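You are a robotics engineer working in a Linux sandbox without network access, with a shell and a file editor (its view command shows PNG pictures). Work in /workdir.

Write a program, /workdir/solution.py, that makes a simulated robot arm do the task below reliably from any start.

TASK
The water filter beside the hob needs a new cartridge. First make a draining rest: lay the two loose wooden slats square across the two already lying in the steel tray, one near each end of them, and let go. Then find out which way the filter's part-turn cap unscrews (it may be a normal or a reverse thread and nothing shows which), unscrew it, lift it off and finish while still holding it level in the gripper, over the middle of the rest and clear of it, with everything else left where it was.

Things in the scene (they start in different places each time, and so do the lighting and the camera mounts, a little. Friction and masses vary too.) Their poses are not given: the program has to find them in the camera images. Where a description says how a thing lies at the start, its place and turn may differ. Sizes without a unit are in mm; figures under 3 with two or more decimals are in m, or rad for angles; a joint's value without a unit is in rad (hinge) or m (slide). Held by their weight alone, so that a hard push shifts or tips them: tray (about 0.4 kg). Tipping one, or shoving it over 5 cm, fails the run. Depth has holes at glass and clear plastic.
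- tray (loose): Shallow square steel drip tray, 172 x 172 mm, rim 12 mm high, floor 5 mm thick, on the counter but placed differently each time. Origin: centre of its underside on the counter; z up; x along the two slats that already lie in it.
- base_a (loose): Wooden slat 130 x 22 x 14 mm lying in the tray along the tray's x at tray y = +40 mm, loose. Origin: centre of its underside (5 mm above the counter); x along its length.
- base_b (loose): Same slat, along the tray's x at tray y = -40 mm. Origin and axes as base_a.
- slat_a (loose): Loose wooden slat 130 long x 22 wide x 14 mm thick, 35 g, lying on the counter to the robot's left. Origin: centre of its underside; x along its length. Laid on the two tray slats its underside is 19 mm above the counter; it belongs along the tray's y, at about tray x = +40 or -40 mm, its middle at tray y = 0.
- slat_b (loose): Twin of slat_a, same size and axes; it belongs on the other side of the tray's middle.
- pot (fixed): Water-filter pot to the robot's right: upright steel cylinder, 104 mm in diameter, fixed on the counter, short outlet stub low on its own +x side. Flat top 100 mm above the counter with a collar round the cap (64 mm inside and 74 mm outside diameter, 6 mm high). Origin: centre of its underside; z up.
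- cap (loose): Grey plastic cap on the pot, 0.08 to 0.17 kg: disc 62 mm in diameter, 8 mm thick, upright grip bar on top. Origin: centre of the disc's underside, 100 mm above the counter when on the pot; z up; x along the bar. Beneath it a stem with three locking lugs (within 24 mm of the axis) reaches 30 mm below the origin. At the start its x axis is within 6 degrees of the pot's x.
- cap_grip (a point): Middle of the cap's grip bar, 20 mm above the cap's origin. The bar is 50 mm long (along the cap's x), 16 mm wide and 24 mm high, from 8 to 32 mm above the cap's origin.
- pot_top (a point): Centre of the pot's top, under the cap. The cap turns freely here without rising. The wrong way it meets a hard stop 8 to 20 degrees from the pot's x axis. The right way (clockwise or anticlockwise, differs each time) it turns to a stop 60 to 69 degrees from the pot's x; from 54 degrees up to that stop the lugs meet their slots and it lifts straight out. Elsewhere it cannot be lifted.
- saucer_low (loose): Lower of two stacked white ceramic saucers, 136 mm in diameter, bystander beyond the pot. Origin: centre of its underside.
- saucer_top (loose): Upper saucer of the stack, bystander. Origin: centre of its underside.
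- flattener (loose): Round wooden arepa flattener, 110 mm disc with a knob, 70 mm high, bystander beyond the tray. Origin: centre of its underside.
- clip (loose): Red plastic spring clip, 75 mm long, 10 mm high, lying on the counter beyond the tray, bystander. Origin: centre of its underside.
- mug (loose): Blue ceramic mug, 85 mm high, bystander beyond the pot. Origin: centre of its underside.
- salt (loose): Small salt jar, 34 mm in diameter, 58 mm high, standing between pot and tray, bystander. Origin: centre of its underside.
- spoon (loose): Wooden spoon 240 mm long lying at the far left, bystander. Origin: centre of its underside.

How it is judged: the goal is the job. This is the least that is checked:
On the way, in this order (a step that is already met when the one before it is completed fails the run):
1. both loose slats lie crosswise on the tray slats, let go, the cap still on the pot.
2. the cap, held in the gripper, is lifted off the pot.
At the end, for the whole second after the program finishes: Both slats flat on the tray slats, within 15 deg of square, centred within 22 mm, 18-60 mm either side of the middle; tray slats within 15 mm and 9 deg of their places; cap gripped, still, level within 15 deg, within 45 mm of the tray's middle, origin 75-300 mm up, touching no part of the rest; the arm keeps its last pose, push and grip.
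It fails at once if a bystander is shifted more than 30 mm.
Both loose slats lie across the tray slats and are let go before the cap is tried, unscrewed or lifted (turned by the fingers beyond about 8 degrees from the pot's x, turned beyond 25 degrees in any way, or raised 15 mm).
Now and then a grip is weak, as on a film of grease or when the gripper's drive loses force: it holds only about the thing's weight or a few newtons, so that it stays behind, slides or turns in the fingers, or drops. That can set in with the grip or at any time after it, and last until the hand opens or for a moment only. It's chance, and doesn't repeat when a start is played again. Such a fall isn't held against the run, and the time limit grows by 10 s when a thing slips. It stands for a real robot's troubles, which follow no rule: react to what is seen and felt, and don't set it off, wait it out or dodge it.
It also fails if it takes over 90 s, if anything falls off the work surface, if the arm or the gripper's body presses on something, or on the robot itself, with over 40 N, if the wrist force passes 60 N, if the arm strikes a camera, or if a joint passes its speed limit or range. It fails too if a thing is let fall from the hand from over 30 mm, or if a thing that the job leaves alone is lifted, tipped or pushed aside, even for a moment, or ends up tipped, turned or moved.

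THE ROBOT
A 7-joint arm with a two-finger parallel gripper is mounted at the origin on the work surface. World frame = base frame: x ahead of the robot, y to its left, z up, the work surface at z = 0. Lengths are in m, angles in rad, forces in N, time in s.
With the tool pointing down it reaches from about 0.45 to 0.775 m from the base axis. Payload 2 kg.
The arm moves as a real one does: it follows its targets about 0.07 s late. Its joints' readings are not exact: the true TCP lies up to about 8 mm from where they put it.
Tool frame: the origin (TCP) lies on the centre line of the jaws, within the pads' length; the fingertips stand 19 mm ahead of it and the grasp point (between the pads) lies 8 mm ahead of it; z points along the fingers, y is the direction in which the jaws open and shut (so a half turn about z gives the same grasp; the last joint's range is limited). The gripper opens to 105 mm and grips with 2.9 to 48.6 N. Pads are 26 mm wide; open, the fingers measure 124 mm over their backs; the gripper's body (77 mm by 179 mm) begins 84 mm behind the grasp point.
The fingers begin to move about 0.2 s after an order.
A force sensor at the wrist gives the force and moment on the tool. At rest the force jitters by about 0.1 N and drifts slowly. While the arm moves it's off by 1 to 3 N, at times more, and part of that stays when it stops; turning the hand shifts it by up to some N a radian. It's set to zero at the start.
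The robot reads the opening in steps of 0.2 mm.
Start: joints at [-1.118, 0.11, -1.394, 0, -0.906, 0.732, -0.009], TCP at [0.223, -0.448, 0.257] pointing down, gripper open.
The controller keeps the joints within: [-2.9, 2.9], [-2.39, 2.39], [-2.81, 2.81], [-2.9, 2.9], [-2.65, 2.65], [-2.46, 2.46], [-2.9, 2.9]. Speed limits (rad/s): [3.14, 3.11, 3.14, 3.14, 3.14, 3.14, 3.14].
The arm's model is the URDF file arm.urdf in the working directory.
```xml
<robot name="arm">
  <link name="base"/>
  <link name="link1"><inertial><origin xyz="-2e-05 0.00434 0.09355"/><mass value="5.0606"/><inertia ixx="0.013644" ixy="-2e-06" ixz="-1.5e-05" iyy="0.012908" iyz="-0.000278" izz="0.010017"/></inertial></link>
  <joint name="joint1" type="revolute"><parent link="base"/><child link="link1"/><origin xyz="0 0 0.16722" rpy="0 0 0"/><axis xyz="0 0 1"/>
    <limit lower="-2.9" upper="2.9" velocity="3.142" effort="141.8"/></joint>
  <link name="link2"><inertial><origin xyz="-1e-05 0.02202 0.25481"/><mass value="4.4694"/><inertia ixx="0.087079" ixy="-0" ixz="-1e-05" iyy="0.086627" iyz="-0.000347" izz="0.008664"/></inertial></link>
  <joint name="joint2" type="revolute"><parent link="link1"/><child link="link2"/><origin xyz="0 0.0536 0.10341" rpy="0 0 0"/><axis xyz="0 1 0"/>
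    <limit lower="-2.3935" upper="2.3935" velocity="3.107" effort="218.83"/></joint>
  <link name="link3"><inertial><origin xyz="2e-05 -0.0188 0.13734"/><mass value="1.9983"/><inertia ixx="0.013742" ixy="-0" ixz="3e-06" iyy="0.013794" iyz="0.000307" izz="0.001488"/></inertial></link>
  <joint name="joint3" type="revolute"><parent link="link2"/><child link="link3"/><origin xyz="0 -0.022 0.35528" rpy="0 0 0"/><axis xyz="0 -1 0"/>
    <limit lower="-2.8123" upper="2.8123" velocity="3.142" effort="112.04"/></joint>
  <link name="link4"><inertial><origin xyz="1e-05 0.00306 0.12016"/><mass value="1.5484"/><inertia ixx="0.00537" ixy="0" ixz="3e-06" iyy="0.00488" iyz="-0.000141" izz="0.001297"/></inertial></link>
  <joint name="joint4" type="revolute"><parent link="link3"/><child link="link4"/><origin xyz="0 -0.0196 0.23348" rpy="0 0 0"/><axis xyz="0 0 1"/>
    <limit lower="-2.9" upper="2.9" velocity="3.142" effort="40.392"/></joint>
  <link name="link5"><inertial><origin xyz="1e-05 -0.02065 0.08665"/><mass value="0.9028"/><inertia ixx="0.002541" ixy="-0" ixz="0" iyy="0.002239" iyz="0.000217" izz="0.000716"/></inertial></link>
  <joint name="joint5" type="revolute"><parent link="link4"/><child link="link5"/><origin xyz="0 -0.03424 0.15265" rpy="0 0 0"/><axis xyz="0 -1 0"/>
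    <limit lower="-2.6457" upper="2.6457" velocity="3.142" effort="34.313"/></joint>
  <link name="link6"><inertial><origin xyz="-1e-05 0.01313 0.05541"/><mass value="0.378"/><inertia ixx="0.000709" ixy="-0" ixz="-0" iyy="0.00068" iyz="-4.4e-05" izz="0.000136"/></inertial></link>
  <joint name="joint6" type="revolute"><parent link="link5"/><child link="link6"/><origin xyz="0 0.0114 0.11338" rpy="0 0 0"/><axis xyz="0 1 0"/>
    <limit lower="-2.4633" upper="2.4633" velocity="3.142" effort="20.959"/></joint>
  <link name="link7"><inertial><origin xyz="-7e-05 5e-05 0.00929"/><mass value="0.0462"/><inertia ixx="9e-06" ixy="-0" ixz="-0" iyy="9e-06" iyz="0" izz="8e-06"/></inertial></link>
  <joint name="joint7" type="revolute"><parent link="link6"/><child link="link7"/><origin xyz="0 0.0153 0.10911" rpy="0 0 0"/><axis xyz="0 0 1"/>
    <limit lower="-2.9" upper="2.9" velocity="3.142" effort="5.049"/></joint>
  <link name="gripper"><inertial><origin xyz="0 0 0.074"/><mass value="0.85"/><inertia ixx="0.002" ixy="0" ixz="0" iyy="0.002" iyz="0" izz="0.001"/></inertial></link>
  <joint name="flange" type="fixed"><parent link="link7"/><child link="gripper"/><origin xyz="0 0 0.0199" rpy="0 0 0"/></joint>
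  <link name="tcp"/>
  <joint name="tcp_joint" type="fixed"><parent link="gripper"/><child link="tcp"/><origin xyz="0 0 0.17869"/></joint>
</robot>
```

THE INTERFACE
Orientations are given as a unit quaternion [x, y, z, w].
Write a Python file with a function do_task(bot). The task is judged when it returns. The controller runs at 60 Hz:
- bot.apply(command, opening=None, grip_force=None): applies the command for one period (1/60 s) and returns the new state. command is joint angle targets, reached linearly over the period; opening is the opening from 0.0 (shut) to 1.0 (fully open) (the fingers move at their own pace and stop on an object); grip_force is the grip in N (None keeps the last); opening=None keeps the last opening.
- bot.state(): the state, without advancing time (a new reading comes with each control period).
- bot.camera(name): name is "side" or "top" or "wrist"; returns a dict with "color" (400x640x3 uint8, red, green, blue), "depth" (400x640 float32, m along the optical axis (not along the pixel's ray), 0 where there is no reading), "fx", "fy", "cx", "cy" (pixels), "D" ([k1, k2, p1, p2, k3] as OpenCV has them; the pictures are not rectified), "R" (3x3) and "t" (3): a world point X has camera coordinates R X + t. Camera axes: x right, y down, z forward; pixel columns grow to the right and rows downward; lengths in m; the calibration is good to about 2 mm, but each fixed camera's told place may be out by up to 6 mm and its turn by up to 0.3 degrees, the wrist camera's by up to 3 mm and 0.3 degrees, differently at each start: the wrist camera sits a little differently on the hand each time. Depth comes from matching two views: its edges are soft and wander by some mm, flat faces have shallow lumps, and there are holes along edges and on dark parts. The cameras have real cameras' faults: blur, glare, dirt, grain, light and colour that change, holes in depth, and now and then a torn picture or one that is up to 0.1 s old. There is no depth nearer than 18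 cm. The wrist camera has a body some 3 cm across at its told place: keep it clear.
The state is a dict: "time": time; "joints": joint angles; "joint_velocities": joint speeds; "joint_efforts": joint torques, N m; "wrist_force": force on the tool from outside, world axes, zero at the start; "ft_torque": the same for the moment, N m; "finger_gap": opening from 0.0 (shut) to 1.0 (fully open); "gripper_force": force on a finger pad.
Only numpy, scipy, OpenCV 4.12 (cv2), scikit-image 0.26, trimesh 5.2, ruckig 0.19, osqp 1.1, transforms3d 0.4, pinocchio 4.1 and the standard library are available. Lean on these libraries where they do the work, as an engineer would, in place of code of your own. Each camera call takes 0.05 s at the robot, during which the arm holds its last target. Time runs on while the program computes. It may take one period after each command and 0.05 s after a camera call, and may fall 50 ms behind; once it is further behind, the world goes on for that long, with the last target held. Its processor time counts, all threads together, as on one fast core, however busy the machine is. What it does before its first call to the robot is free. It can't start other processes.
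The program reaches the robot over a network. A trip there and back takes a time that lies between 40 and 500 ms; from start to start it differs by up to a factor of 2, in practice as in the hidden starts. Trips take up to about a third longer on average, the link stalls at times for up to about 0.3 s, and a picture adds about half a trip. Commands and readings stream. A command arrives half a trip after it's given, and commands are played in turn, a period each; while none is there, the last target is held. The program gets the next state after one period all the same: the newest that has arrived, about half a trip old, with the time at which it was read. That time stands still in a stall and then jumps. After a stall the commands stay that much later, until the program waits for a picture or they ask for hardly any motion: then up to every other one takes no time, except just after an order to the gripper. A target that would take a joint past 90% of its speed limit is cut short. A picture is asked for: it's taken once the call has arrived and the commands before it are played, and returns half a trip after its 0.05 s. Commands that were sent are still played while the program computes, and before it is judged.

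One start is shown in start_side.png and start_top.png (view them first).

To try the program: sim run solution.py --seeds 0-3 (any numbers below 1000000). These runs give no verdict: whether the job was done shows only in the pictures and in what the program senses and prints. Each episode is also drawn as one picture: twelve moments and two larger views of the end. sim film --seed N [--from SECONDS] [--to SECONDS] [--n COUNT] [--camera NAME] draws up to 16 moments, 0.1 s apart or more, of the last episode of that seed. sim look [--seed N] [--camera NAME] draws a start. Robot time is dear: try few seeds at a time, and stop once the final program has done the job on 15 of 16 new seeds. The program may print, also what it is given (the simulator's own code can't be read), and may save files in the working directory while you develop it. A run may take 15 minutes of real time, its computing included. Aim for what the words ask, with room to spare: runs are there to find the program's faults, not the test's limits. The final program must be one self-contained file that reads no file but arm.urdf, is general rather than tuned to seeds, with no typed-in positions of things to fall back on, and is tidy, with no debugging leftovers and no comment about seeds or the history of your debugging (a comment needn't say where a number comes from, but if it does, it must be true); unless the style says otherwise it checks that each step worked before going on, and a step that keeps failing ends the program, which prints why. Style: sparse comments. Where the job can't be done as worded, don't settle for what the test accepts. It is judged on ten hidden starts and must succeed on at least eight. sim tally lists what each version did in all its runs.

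View /workdir/start_side.png

View /workdir/start_top.png

```bash
cd /workdir; ls -la; sim --help; sim run --help; sim look --help; sim film --help; nproc; python --version
```

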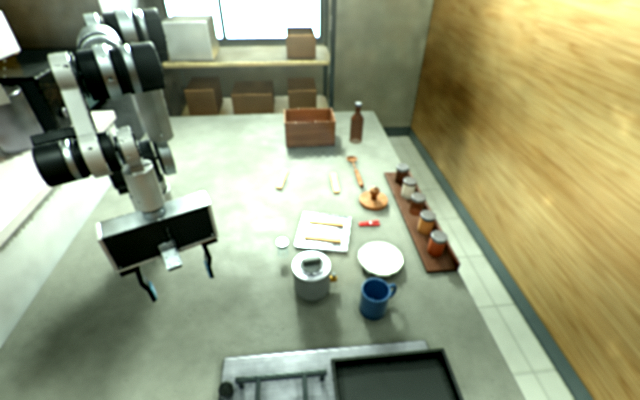

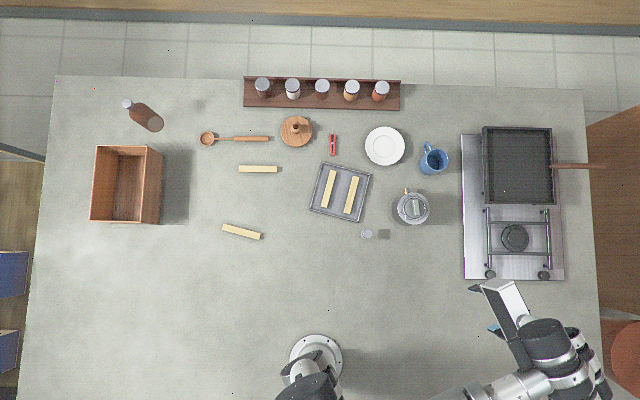

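```text
total 832
drwxr-xr-x  3 agent agent   4096 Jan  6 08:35 .
drwxr-xr-x 23 root  root    4096 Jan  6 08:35 ..
-rw-r--r--  1 agent agent   3462 Jan  1  1970 arm.urdf
drwxr-xr-x  2 agent agent   4096 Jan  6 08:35 pics
-rw-r--r--  1 agent agent 341378 Jan  1  1970 start_side.png
-rw-r--r--  1 agent agent 489967 Jan  1  1970 start_top.png
usage: sim [-h] {run,look,film,tally} ...

positional arguments:
  {run,look,film,tally}

options:
  -h, --help            show this help message and exit
usage: sim run [-h] [--seeds SEEDS] [--film] program

positional arguments:
  program

options:
  -h, --help     show this help message and exit
  --seeds SEEDS
  --film
usage: sim look [-h] [--seed SEED] [--camera CAMERA]

options:
  -h, --help       show this help message and exit
  --seed SEED
  --camera CAMERA
usage: sim film [-h] [--seed SEED] [--from START] [--to STOP] [--n N]
                [--camera CAMERA]

options:
  -h, --help       show this help message and exit
  --seed SEED
  --from START
  --to STOP
  --n N
  --camera CAMERA
4
Python 3.13.15
```

```bash
cd /workdir; cat arm.urdf | head -5; ls pics; for s in 1 2 3; do sim look --seed $s --camera top; done; sim look --seed 1 --camera wrist; sim look --seed 1; ls pics; sim tally
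```

```text
<robot name="arm">
  <link name="base"/>
  <link name="link1"><inertial><origin xyz="-2e-05 0.00434 0.09355"/><mass value="5.0606"/><inertia ixx="0.013644" ixy="-2e-06" ixz="-1.5e-05" iyy="0.012908" iyz="-0.000278" izz="0.010017"/></inertial></link>
  <joint name="joint1" type="revolute"><parent link="base"/><child link="link1"/><origin xyz="0 0 0.16722" rpy="0 0 0"/><axis xyz="0 0 1"/>
    <limit lower="-2.9" upper="2.9" velocity="3.142" effort="141.8"/></joint>
picture: /workdir/pics/look_1.png
picture: /workdir/pics/look_2.png
picture: /workdir/pics/look_3.png
picture: /workdir/pics/look_4.png
picture: /workdir/pics/look_5.png
look_1.png
look_2.png
look_3.png
look_4.png
look_5.png
no runs yet
```

```bash
cd /workdir; python -c "
import cv2,numpy as np
I=[cv2.imread(f'pics/look_{i}.png') for i in range(1,6)]
print([i.shape for i in I])
I=[cv2.resize(i,(640,400)) for i in I]+[np.zeros((400,640,3),'uint8')]
cv2.imwrite('m.png',np.vstack([np.hstack(I[k:k+2]) for k in (0,2,4)]))"
```

View /workdir/m.png

```text
[(400, 640, 3), (400, 640, 3), (400, 640, 3), (400, 640, 3), (400, 640, 3)]
```

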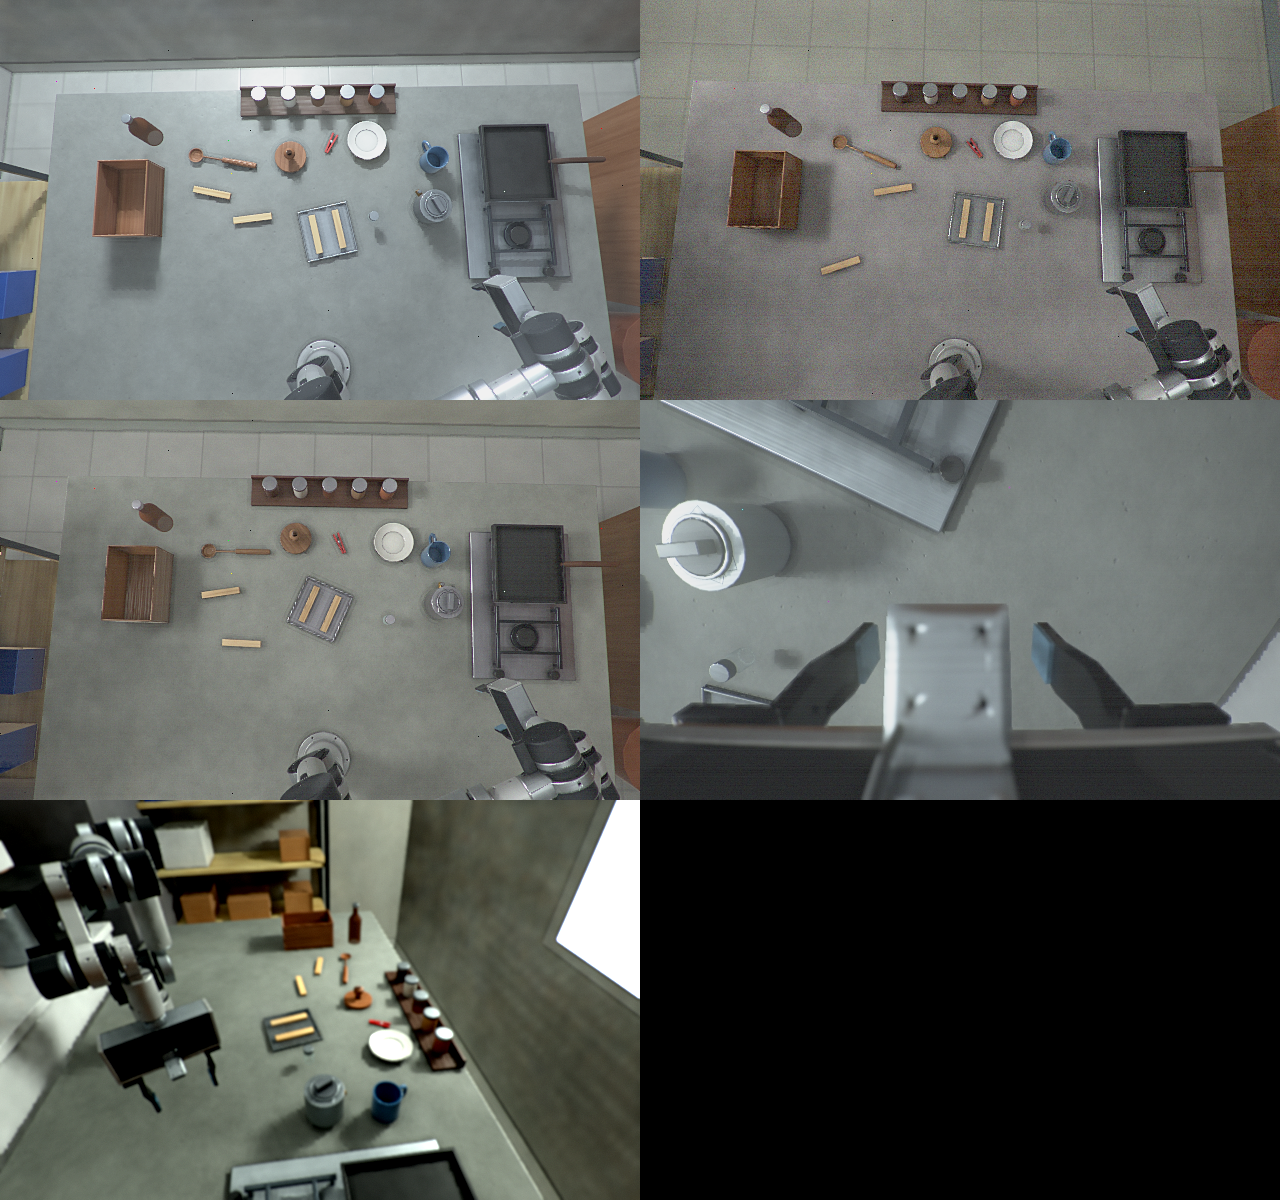

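```bash
cd /workdir; mkdir -p data; cat > probe0.py <<'E'
import numpy as np, pickle, time, os
import pinocchio as pin
def do_task(bot):
    m=pin.buildModelFromUrdf('arm.urdf'); d=m.createData(); f=m.getFrameId('tcp')
    s=bot.state(); print(s)
    out={'s':s}
    for n in ['top','side','wrist']:
        out[n]=bot.camera(n); print(n,bot.state()['time'],{k:v for k,v in out[n].items() if k not in('color','depth')})
    q=np.array(s['joints']); pin.framesForwardKinematics(m,d,q); T=d.oMf[f].homogeneous; print(T)
    c=out['wrist']; C=np.eye(4); C[:3,:3]=c['R'].T; C[:3,3]=-c['R'].T@c['t']
    print(np.linalg.inv(T)@C)
    out['top2']=bot.camera('top')
    pickle.dump(out,open(f'data/p0_{len(os.listdir("data"))}.pkl','wb'))
    for i in range(30):
        s=bot.apply(q,opening=0.4); print(round(s['time'],3),round(s['finger_gap'],3),end='; ')
E
sim run probe0.py --seeds 0-1; ls data pics
```

```text
seed 0: ran (2.64 s)
  peaks (forces smoothed over 0.04 s; joint_speed as a share of its limit): {'wrist_N': 0.02, 'joint_speed': 0.0}
  printed:
    {'time': 0.0, 'joints': array([-1.11790412e+00,  1.10657292e-01, -1.39454988e+00,  7.55912907e-05,
           -9.06097771e-01,  7.31685480e-01, -8.89288327e-03]), 'joint_velocities': array([-3.57874771e-03, -1.52472314e-03, -3.54255169e-03, -5.12509508e-06,
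            2.08669514e-03,  5.56747797e-03,  3.69489708e-04]), 'joint_efforts': array([ -0.04672922, -21.01857928,  20.51476816,  -0.53674237,
             1.42679444,   0.02249353,   0.04330864]), 'wrist_force': array([0., 0., 0.]), 'ft_torque': array([-0.00142898, -0.00092432, -0.00214941]), 'gripper_force': 0.0, 'finger_gap': 0.9992869366799773}
    top 0.1333 {'fx': 366.73, 'fy': 366.79, 'cx': 320.78, 'cy': 191.74, 'D': array([-3.283e-02,  3.659e-02, -2.300e-04,  3.000e-05, -1.260e-02]), 'R': array([[-0.00732459, -0.99997142,  0.00187271],
           [-0.99024686,  0.00699276, -0.13914831],
           [ 0.13913124, -0.00287365, -0.99026978]]), 't': array([-0.00613492,  0.5663471 ,  1.15850541])}
    side 0.3583 {'fx': 334.8571428571429, 'fy': 334.8571428571429, 'cx': 323.7857142857143, 'cy': 199.5, 'D': array([-0.0212,  0.    ,  0.    ,  0.    ,  0.    ]), 'R': array([[ 0.9941472 , -0.10780016,  0.00710434],
           [-0.05917429, -0.59837145, -0.79903067],
           [ 0.09038667,  0.79393371, -0.6012483 ]]), 't': array([-0.55820608,  0.10429926,  1.1517112 ])}
    wrist 0.5583 {'fx': 278.11111111111114, 'fy': 282.05555555555554, 'cx': 319.5, 'cy': 199.5, 'D': array([-0.0428, -0.001 ,  0.    ,  0.    ,  0.    ]), 'R': array([[-8.95170132e-01, -4.45724082e-01,  6.90726737e-04],
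           [-4.32135067e-01,  8.68256285e-01,  2.43701266e-01],
           [-1.09223251e-01,  2.17855607e-01, -9.69850100e-01]]), 't': array([-0.00135973,  0.45433585,  0.54173318])}
    [[-4.45551040e-01  8.95256374e-01 -5.43800926e-04  2.22706571e-01]
     [ 8.95255449e-01  4.45551363e-01  1.28985569e-03 -4.47392245e-01]
     [ 1.39704277e-03  8.78558029e-05 -9.99999020e-01  2.56878413e-01]
     [ 0.00000000e+00  0.00000000e+00  0.00000000e+00  1.00000000e+00]]
    [[-1.91964787e-04  9.70189860e-01  2.42346030e-01 -7.26805616e-02]
     [-9.99999678e-01  2.50932893e-06 -8.02155706e-04 -9.92132395e-04]
     [-7.78851458e-04 -2.42346106e-01  9.70189548e-01 -1.57902063e-01]
     [ 0.00000000e+00  0.00000000e+00  0.00000000e+00  1.00000000e+00]]
    0.717 0.999; 0.717 0.999; 0.783 0.999; 0.8 0.999; 0.817 0.999; 0.833 0.999; 0.85 0.999; 0.867 0.999; 0.883 0.999; 0.892 0.999; 0.908 0.999; 0.933 0.999; 0.942 0.999; 0.958 0.999; 0.983 0.999; 1.0 0.999; 1.017 0.999; 1.033 0.997; 1.05 0.988; 1.058 0.981; 1.067 0.973; 1.083 0.955; 1.117 0.91; 1.125 0.897; 1.142 0.873; 1.167 0.834; 1.175 0.821; 1.183 0.808; 1.2 0.781; 1.233 0.727; 
seed 1: ran (2.68 s)
  peaks (forces smoothed over 0.04 s; joint_speed as a share of its limit): {'wrist_N': 0.02, 'joint_speed': 0.0}
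  printed:
    {'time': 0.0, 'joints': array([-1.11789955e+00,  1.10661473e-01, -1.39455624e+00,  7.10499950e-05,
           -9.06096482e-01,  7.31697547e-01, -8.90190103e-03]), 'joint_velocities': array([-0.00306305, -0.00021502,  0.00318579,  0.00304575,  0.00252938,
            0.00289058,  0.00137984]), 'joint_efforts': array([ -0.04041194, -20.97157271,  20.53736594,  -0.4807863 ,
             1.4686673 ,   0.04054735,   0.04257264]), 'wrist_force': array([0., 0., 0.]), 'ft_torque': array([ 0.00212106, -0.00485289,  0.00143578]), 'gripper_force': 0.0, 'finger_gap': 0.9992869366799773}
    top 0.15 {'fx': 366.73, 'fy': 366.79, 'cx': 320.78, 'cy': 191.74, 'D': array([-3.283e-02,  3.659e-02, -2.300e-04,  3.000e-05, -1.260e-02]), 'R': array([[-1.99770078e-02, -9.99793456e-01, -3.73685251e-03],
           [-9.88785202e-01,  2.03100588e-02, -1.47957176e-01],
           [ 1.48002512e-01,  7.39202799e-04, -9.88986709e-01]]), 't': array([0.01609908, 0.56224472, 1.17682242])}
    side 0.3417 {'fx': 334.8571428571429, 'fy': 334.8571428571429, 'cx': 323.7857142857143, 'cy': 199.5, 'D': array([-0.0212,  0.    ,  0.    ,  0.    ,  0.    ]), 'R': array([[ 0.99139798, -0.12896574, -0.0223132 ],
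           [-0.09641805, -0.60436365, -0.79085279],
           [ 0.08850763,  0.78620126, -0.61159953]]), 't': array([-0.55071769,  0.12949835,  1.15117957])}
    wrist 0.5667 {'fx': 278.11111111111114, 'fy': 282.05555555555554, 'cx': 319.5, 'cy': 199.5, 'D': array([-0.0428, -0.001 ,  0.    ,  0.    ,  0.    ]), 'R': array([[-8.95170326e-01, -4.45723694e-01,  6.90757350e-04],
           [-4.32134701e-01,  8.68256512e-01,  2.43701109e-01],
           [-1.09223113e-01,  2.17855501e-01, -9.69850139e-01]]), 't': array([-0.00135732,  0.45433615,  0.54173333])}
    [[-4.45562913e-01  8.95250457e-01 -5.57211272e-04  2.22704543e-01]
     [ 8.95249506e-01  4.45563254e-01  1.30704331e-03 -4.47386980e-01]
     [ 1.41840398e-03  8.35269071e-05 -9.99998991e-01  2.56873529e-01]
     [ 0.00000000e+00  0.00000000e+00  0.00000000e+00  1.00000000e+00]]
    [[-1.78238733e-04  9.70195076e-01  2.42325159e-01 -7.26830461e-02]
     [-9.99999684e-01  1.47637154e-05 -7.94644527e-04 -9.92148007e-04]
     [-7.74537827e-04 -2.42325224e-01  9.70194767e-01 -1.57908667e-01]
     [ 0.00000000e+00  0.00000000e+00  0.00000000e+00  1.00000000e+00]]
    0.767 0.999; 0.783 0.999; 0.817 0.999; 0.833 0.999; 0.85 0.999; 0.858 0.999; 0.875 0.999; 0.892 0.999; 0.908 0.999; 0.933 0.999; 0.95 0.999; 0.967 0.999; 0.983 0.999; 1.0 0.999; 1.008 0.999; 1.017 0.999; 1.033 0.999; 1.042 0.999; 1.058 0.999; 1.1 0.973; 1.117 0.955; 1.133 0.933; 1.15 0.91; 1.167 0.886; 1.175 0.873; 1.192 0.847; 1.217 0.808; 1.233 0.781; 1.25 0.753; 1.267 0.727; 
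seed 0 drawn, picture: /workdir/pics/film_2_0.png
seed 1 drawn, picture: /workdir/pics/film_2_1.png
2 run
data:
p0_0.pkl
p0_1.pkl

pics:
film_2_0.png
film_2_1.png
look_1.png
look_2.png
look_3.png
look_4.png
look_5.png
```

```bash
cd /workdir; cat > viz.py <<'E'
import numpy as np, cv2, pickle
def cloud(c):
    K=np.array([[c['fx'],0,c['cx']],[0,c['fy'],c['cy']],[0,0,1]])
    u,v=np.meshgrid(np.arange(640.),np.arange(400.))
    n=cv2.undistortPoints(np.stack([u,v],-1).reshape(-1,1,2),K,np.array(c['D'])).reshape(400,640,2)
    P=np.dstack([n,np.ones((400,640))])*c['depth'][...,None]
    return (P-c['t'])@c['R']
def hm(c,lo=-.01,hi=.04):
    z=cloud(c)[...,2]; im=cv2.applyColorMap(np.clip((z-lo)/(hi-lo)*255,0,255).astype('uint8'),cv2.COLORMAP_TURBO); im[c['depth']==0]=0; return im
E
python -c "
from viz import *
rows=[]
for i in (0,1):
    o=pickle.load(open(f'data/p0_{i}.pkl','rb'))
    c=o['top']; cr=lambda im:cv2.resize(im[80:280,160:480],None,fx=2,fy=2,interpolation=cv2.INTER_NEAREST)
    rows.append(np.hstack([cr(c['color'][...,::-1]),cr(hm(c)),cr(hm(c,-.01,.15))]))
c=o['wrist'];rows.append(np.hstack([c['color'][...,::-1],hm(c),hm(c,-.01,.15)]))
cv2.imwrite('m.png',np.vstack(rows))"
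```

View /workdir/m.png

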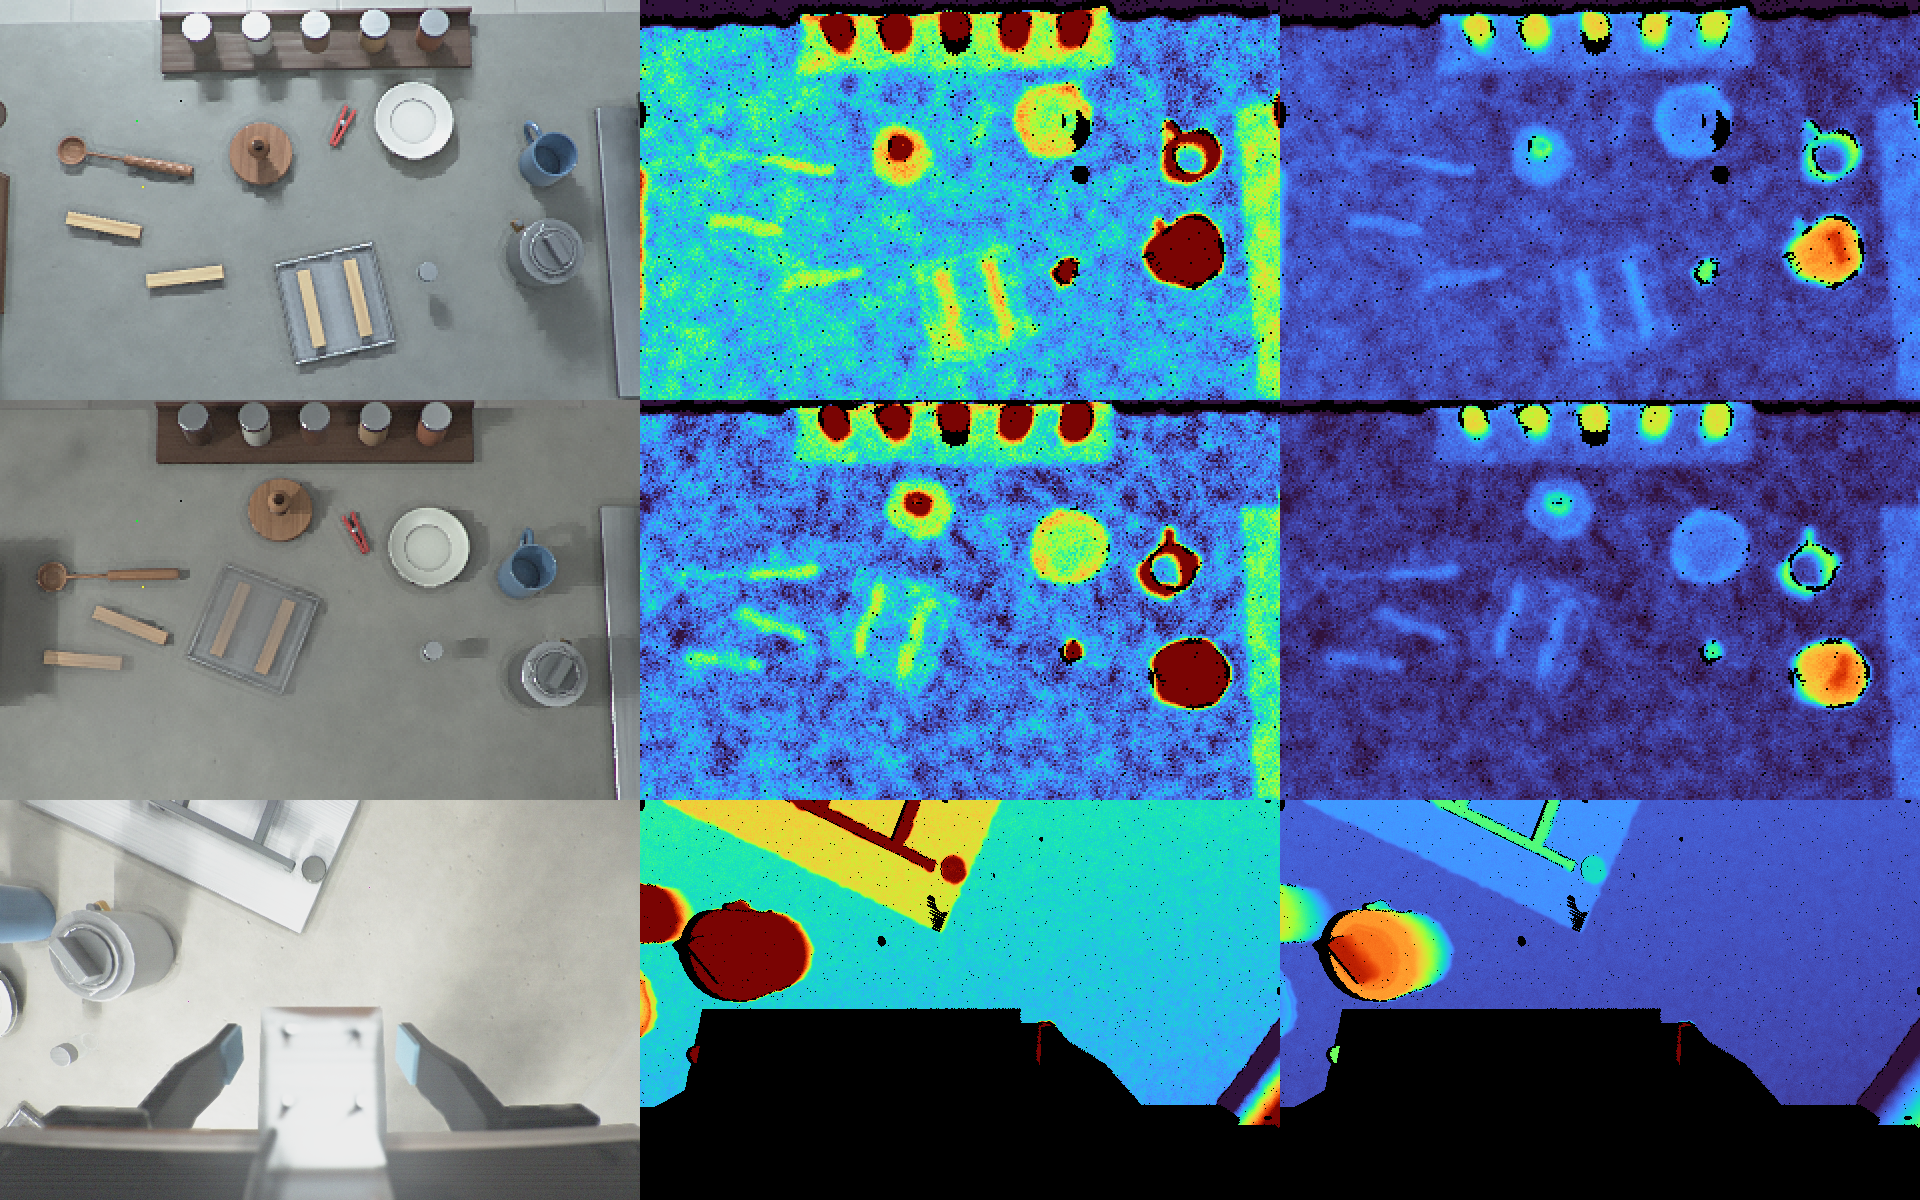

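```bash
cd /workdir; cat > core.py <<'E'
import cv2
import numpy as np
import pinocchio as pin
from ruckig import InputParameter, Ruckig, Trajectory
from scipy.spatial.transform import Rotation

cv2.setNumThreads(1)
DT = 1 / 60
FULL_OPENING = 0.105


def wrap(angle, period=2 * np.pi):
    return (angle + period / 2) % period - period / 2


def heading(yaw):
    return np.array([np.cos(yaw), np.sin(yaw)])


def pose(xy, z, yaw, tilt=(0.0, 0.0)):
    return np.array([xy[0], xy[1], z, yaw, tilt[0], tilt[1]])


def rotation(p):
    turn = Rotation.from_rotvec([p[4], p[5], 0]) * Rotation.from_rotvec([0, 0, p[3]])
    return turn.as_matrix() @ np.diag([1.0, -1.0, -1.0])


class Arm:
    def __init__(self, bot):
        self.model = pin.buildModelFromUrdf("arm.urdf")
        self.data = self.model.createData()
        self.tcp = self.model.getFrameId("tcp")
        self.bot = bot
        self.state = bot.state()
        self.q = np.array(self.state["joints"])
        self.bend = np.array([0, 0, 0, 0, self.q[5], -self.q[4], 0])
        at = self.fk(self.q)
        self.pose = pose(at.translation, at.translation[2], self.q[0] + np.pi - self.q[6])
        self.stale = 0

    def fk(self, q):
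        pin.framesForwardKinematics(self.model, self.data, q)
        return self.data.oMf[self.tcp].copy()

    def ik(self, p):
        q, R = self.q.copy(), rotation(p)
        for _ in range(8):
            at = self.fk(q)
            error = np.r_[p[:3] - at.translation, pin.log3(R @ at.rotation.T), -self.bend @ q]
            if np.abs(error).max() < 1e-5:
                break
            J = np.vstack([pin.computeFrameJacobian(self.model, self.data, q, self.tcp, pin.LOCAL_WORLD_ALIGNED), self.bend])
            q += np.linalg.solve(J.T @ J + 1e-6 * np.eye(7), J.T @ error)
        return q

    def step(self, p=None, **hand):
        if p is not None:
            self.q, self.pose = self.ik(p), np.array(p)
        before = self.state["time"]
        self.state = self.bot.apply(self.q, **hand)
        self.stale = self.stale + 1 if self.state["time"] == before else 0

    def wait(self, t):
        for _ in range(round(t / DT)):
            self.step()

    def move(self, goal, speed=0.45):
        inp, path = InputParameter(6), Trajectory(6)
        inp.current_position, inp.target_position = list(self.pose), list(goal)
        inp.max_velocity = [speed] * 3 + [1.6, 1, 1]
        inp.max_acceleration = [1.2] * 3 + [5, 3, 3]
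        inp.max_jerk = [8] * 3 + [30, 20, 20]
        Ruckig(6).calculate(inp, path)
        for t in np.arange(DT, path.duration + DT, DT):
            self.step(path.at_time(min(t, path.duration))[0])
E
cat > rec.py <<'E'

import pickle as _pk, os as _os, time as _tm
class _Rec:
    def __init__(s,b): s.b=b; s.log=[]; s.pics=[]
    def state(s): return s.b.state()
    def apply(s,q,opening=None,grip_force=None):
        st=s.b.apply(q,opening=opening,grip_force=grip_force); s.log.append((np.array(q),opening,grip_force,st)); return st
    def camera(s,n):
        c=s.b.camera(n); s.pics.append((n,len(s.log),c)); return c
_task=do_task
def do_task(bot):
    r=_Rec(bot)
    try: _task(r)
    finally:
        tag='%s_%04d'%(TAG,int(abs(r.pics[0][2]['t']).sum()*1e6)%10000)
        _pk.dump({'log':r.log,'pics':r.pics},open(f'data/{tag}.pkl','wb')); print('saved',tag)
E
cat > t1.py <<'E'
from viz import *
import time
def proj(c,P):
    X=P@c['R'].T+c['t']; x,y=X[...,0]/X[...,2],X[...,1]/X[...,2]; r=x*x+y*y; k1,k2,p1,p2,k3=c['D']; g=1+r*(k1+r*(k2+r*k3))
    return (c['fx']*(x*g+2*p1*x*y+p2*(r+2*x*x))+c['cx']).astype('f4'),(c['fy']*(y*g+2*p2*x*y+p1*(r+2*y*y))+c['cy']).astype('f4')
rows=[]
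for i in (0,1):
    c=pickle.load(open(f'data/p0_{i}.pkl','rb'))['top']
    P=cloud(c)
    m=(P[...,2]>.09)&(P[...,2]<.14)&(P[...,0]>.35)&(P[...,0]<.6)&(P[...,1]<-.2)&(P[...,1]>-.45)&(c['depth']>0); print(P[m].mean(0))
    xs=np.arange(.2,.9,.002); ys=np.arange(-.6,.7,.002)
    G=np.stack(np.meshgrid(xs,ys,[.014],indexing='ij'),-1)[:,:,0]
    u,v=proj(c,G); col=cv2.remap(c['color'],u,v,1).astype('f4')
    L=np.log(col+8); f=L[...,0]-L[...,2]; g=(L[...,1]-L[...,2])
    n=lambda f:cv2.applyColorMap(np.clip((f-np.median(f))*300+40,0,255).astype('uint8'),cv2.COLORMAP_TURBO)
    rows.append(np.hstack([col[...,::-1].astype('uint8')[::-1,::-1],n(f)[::-1,::-1],n(g)[::-1,::-1]]))
cv2.imwrite('m.png',np.vstack(rows))
E
python t1.py
```

View /workdir/m.png

```text
[ 0.50262621 -0.34868697  0.10613732]
[ 0.47827583 -0.36395761  0.10488688]
```

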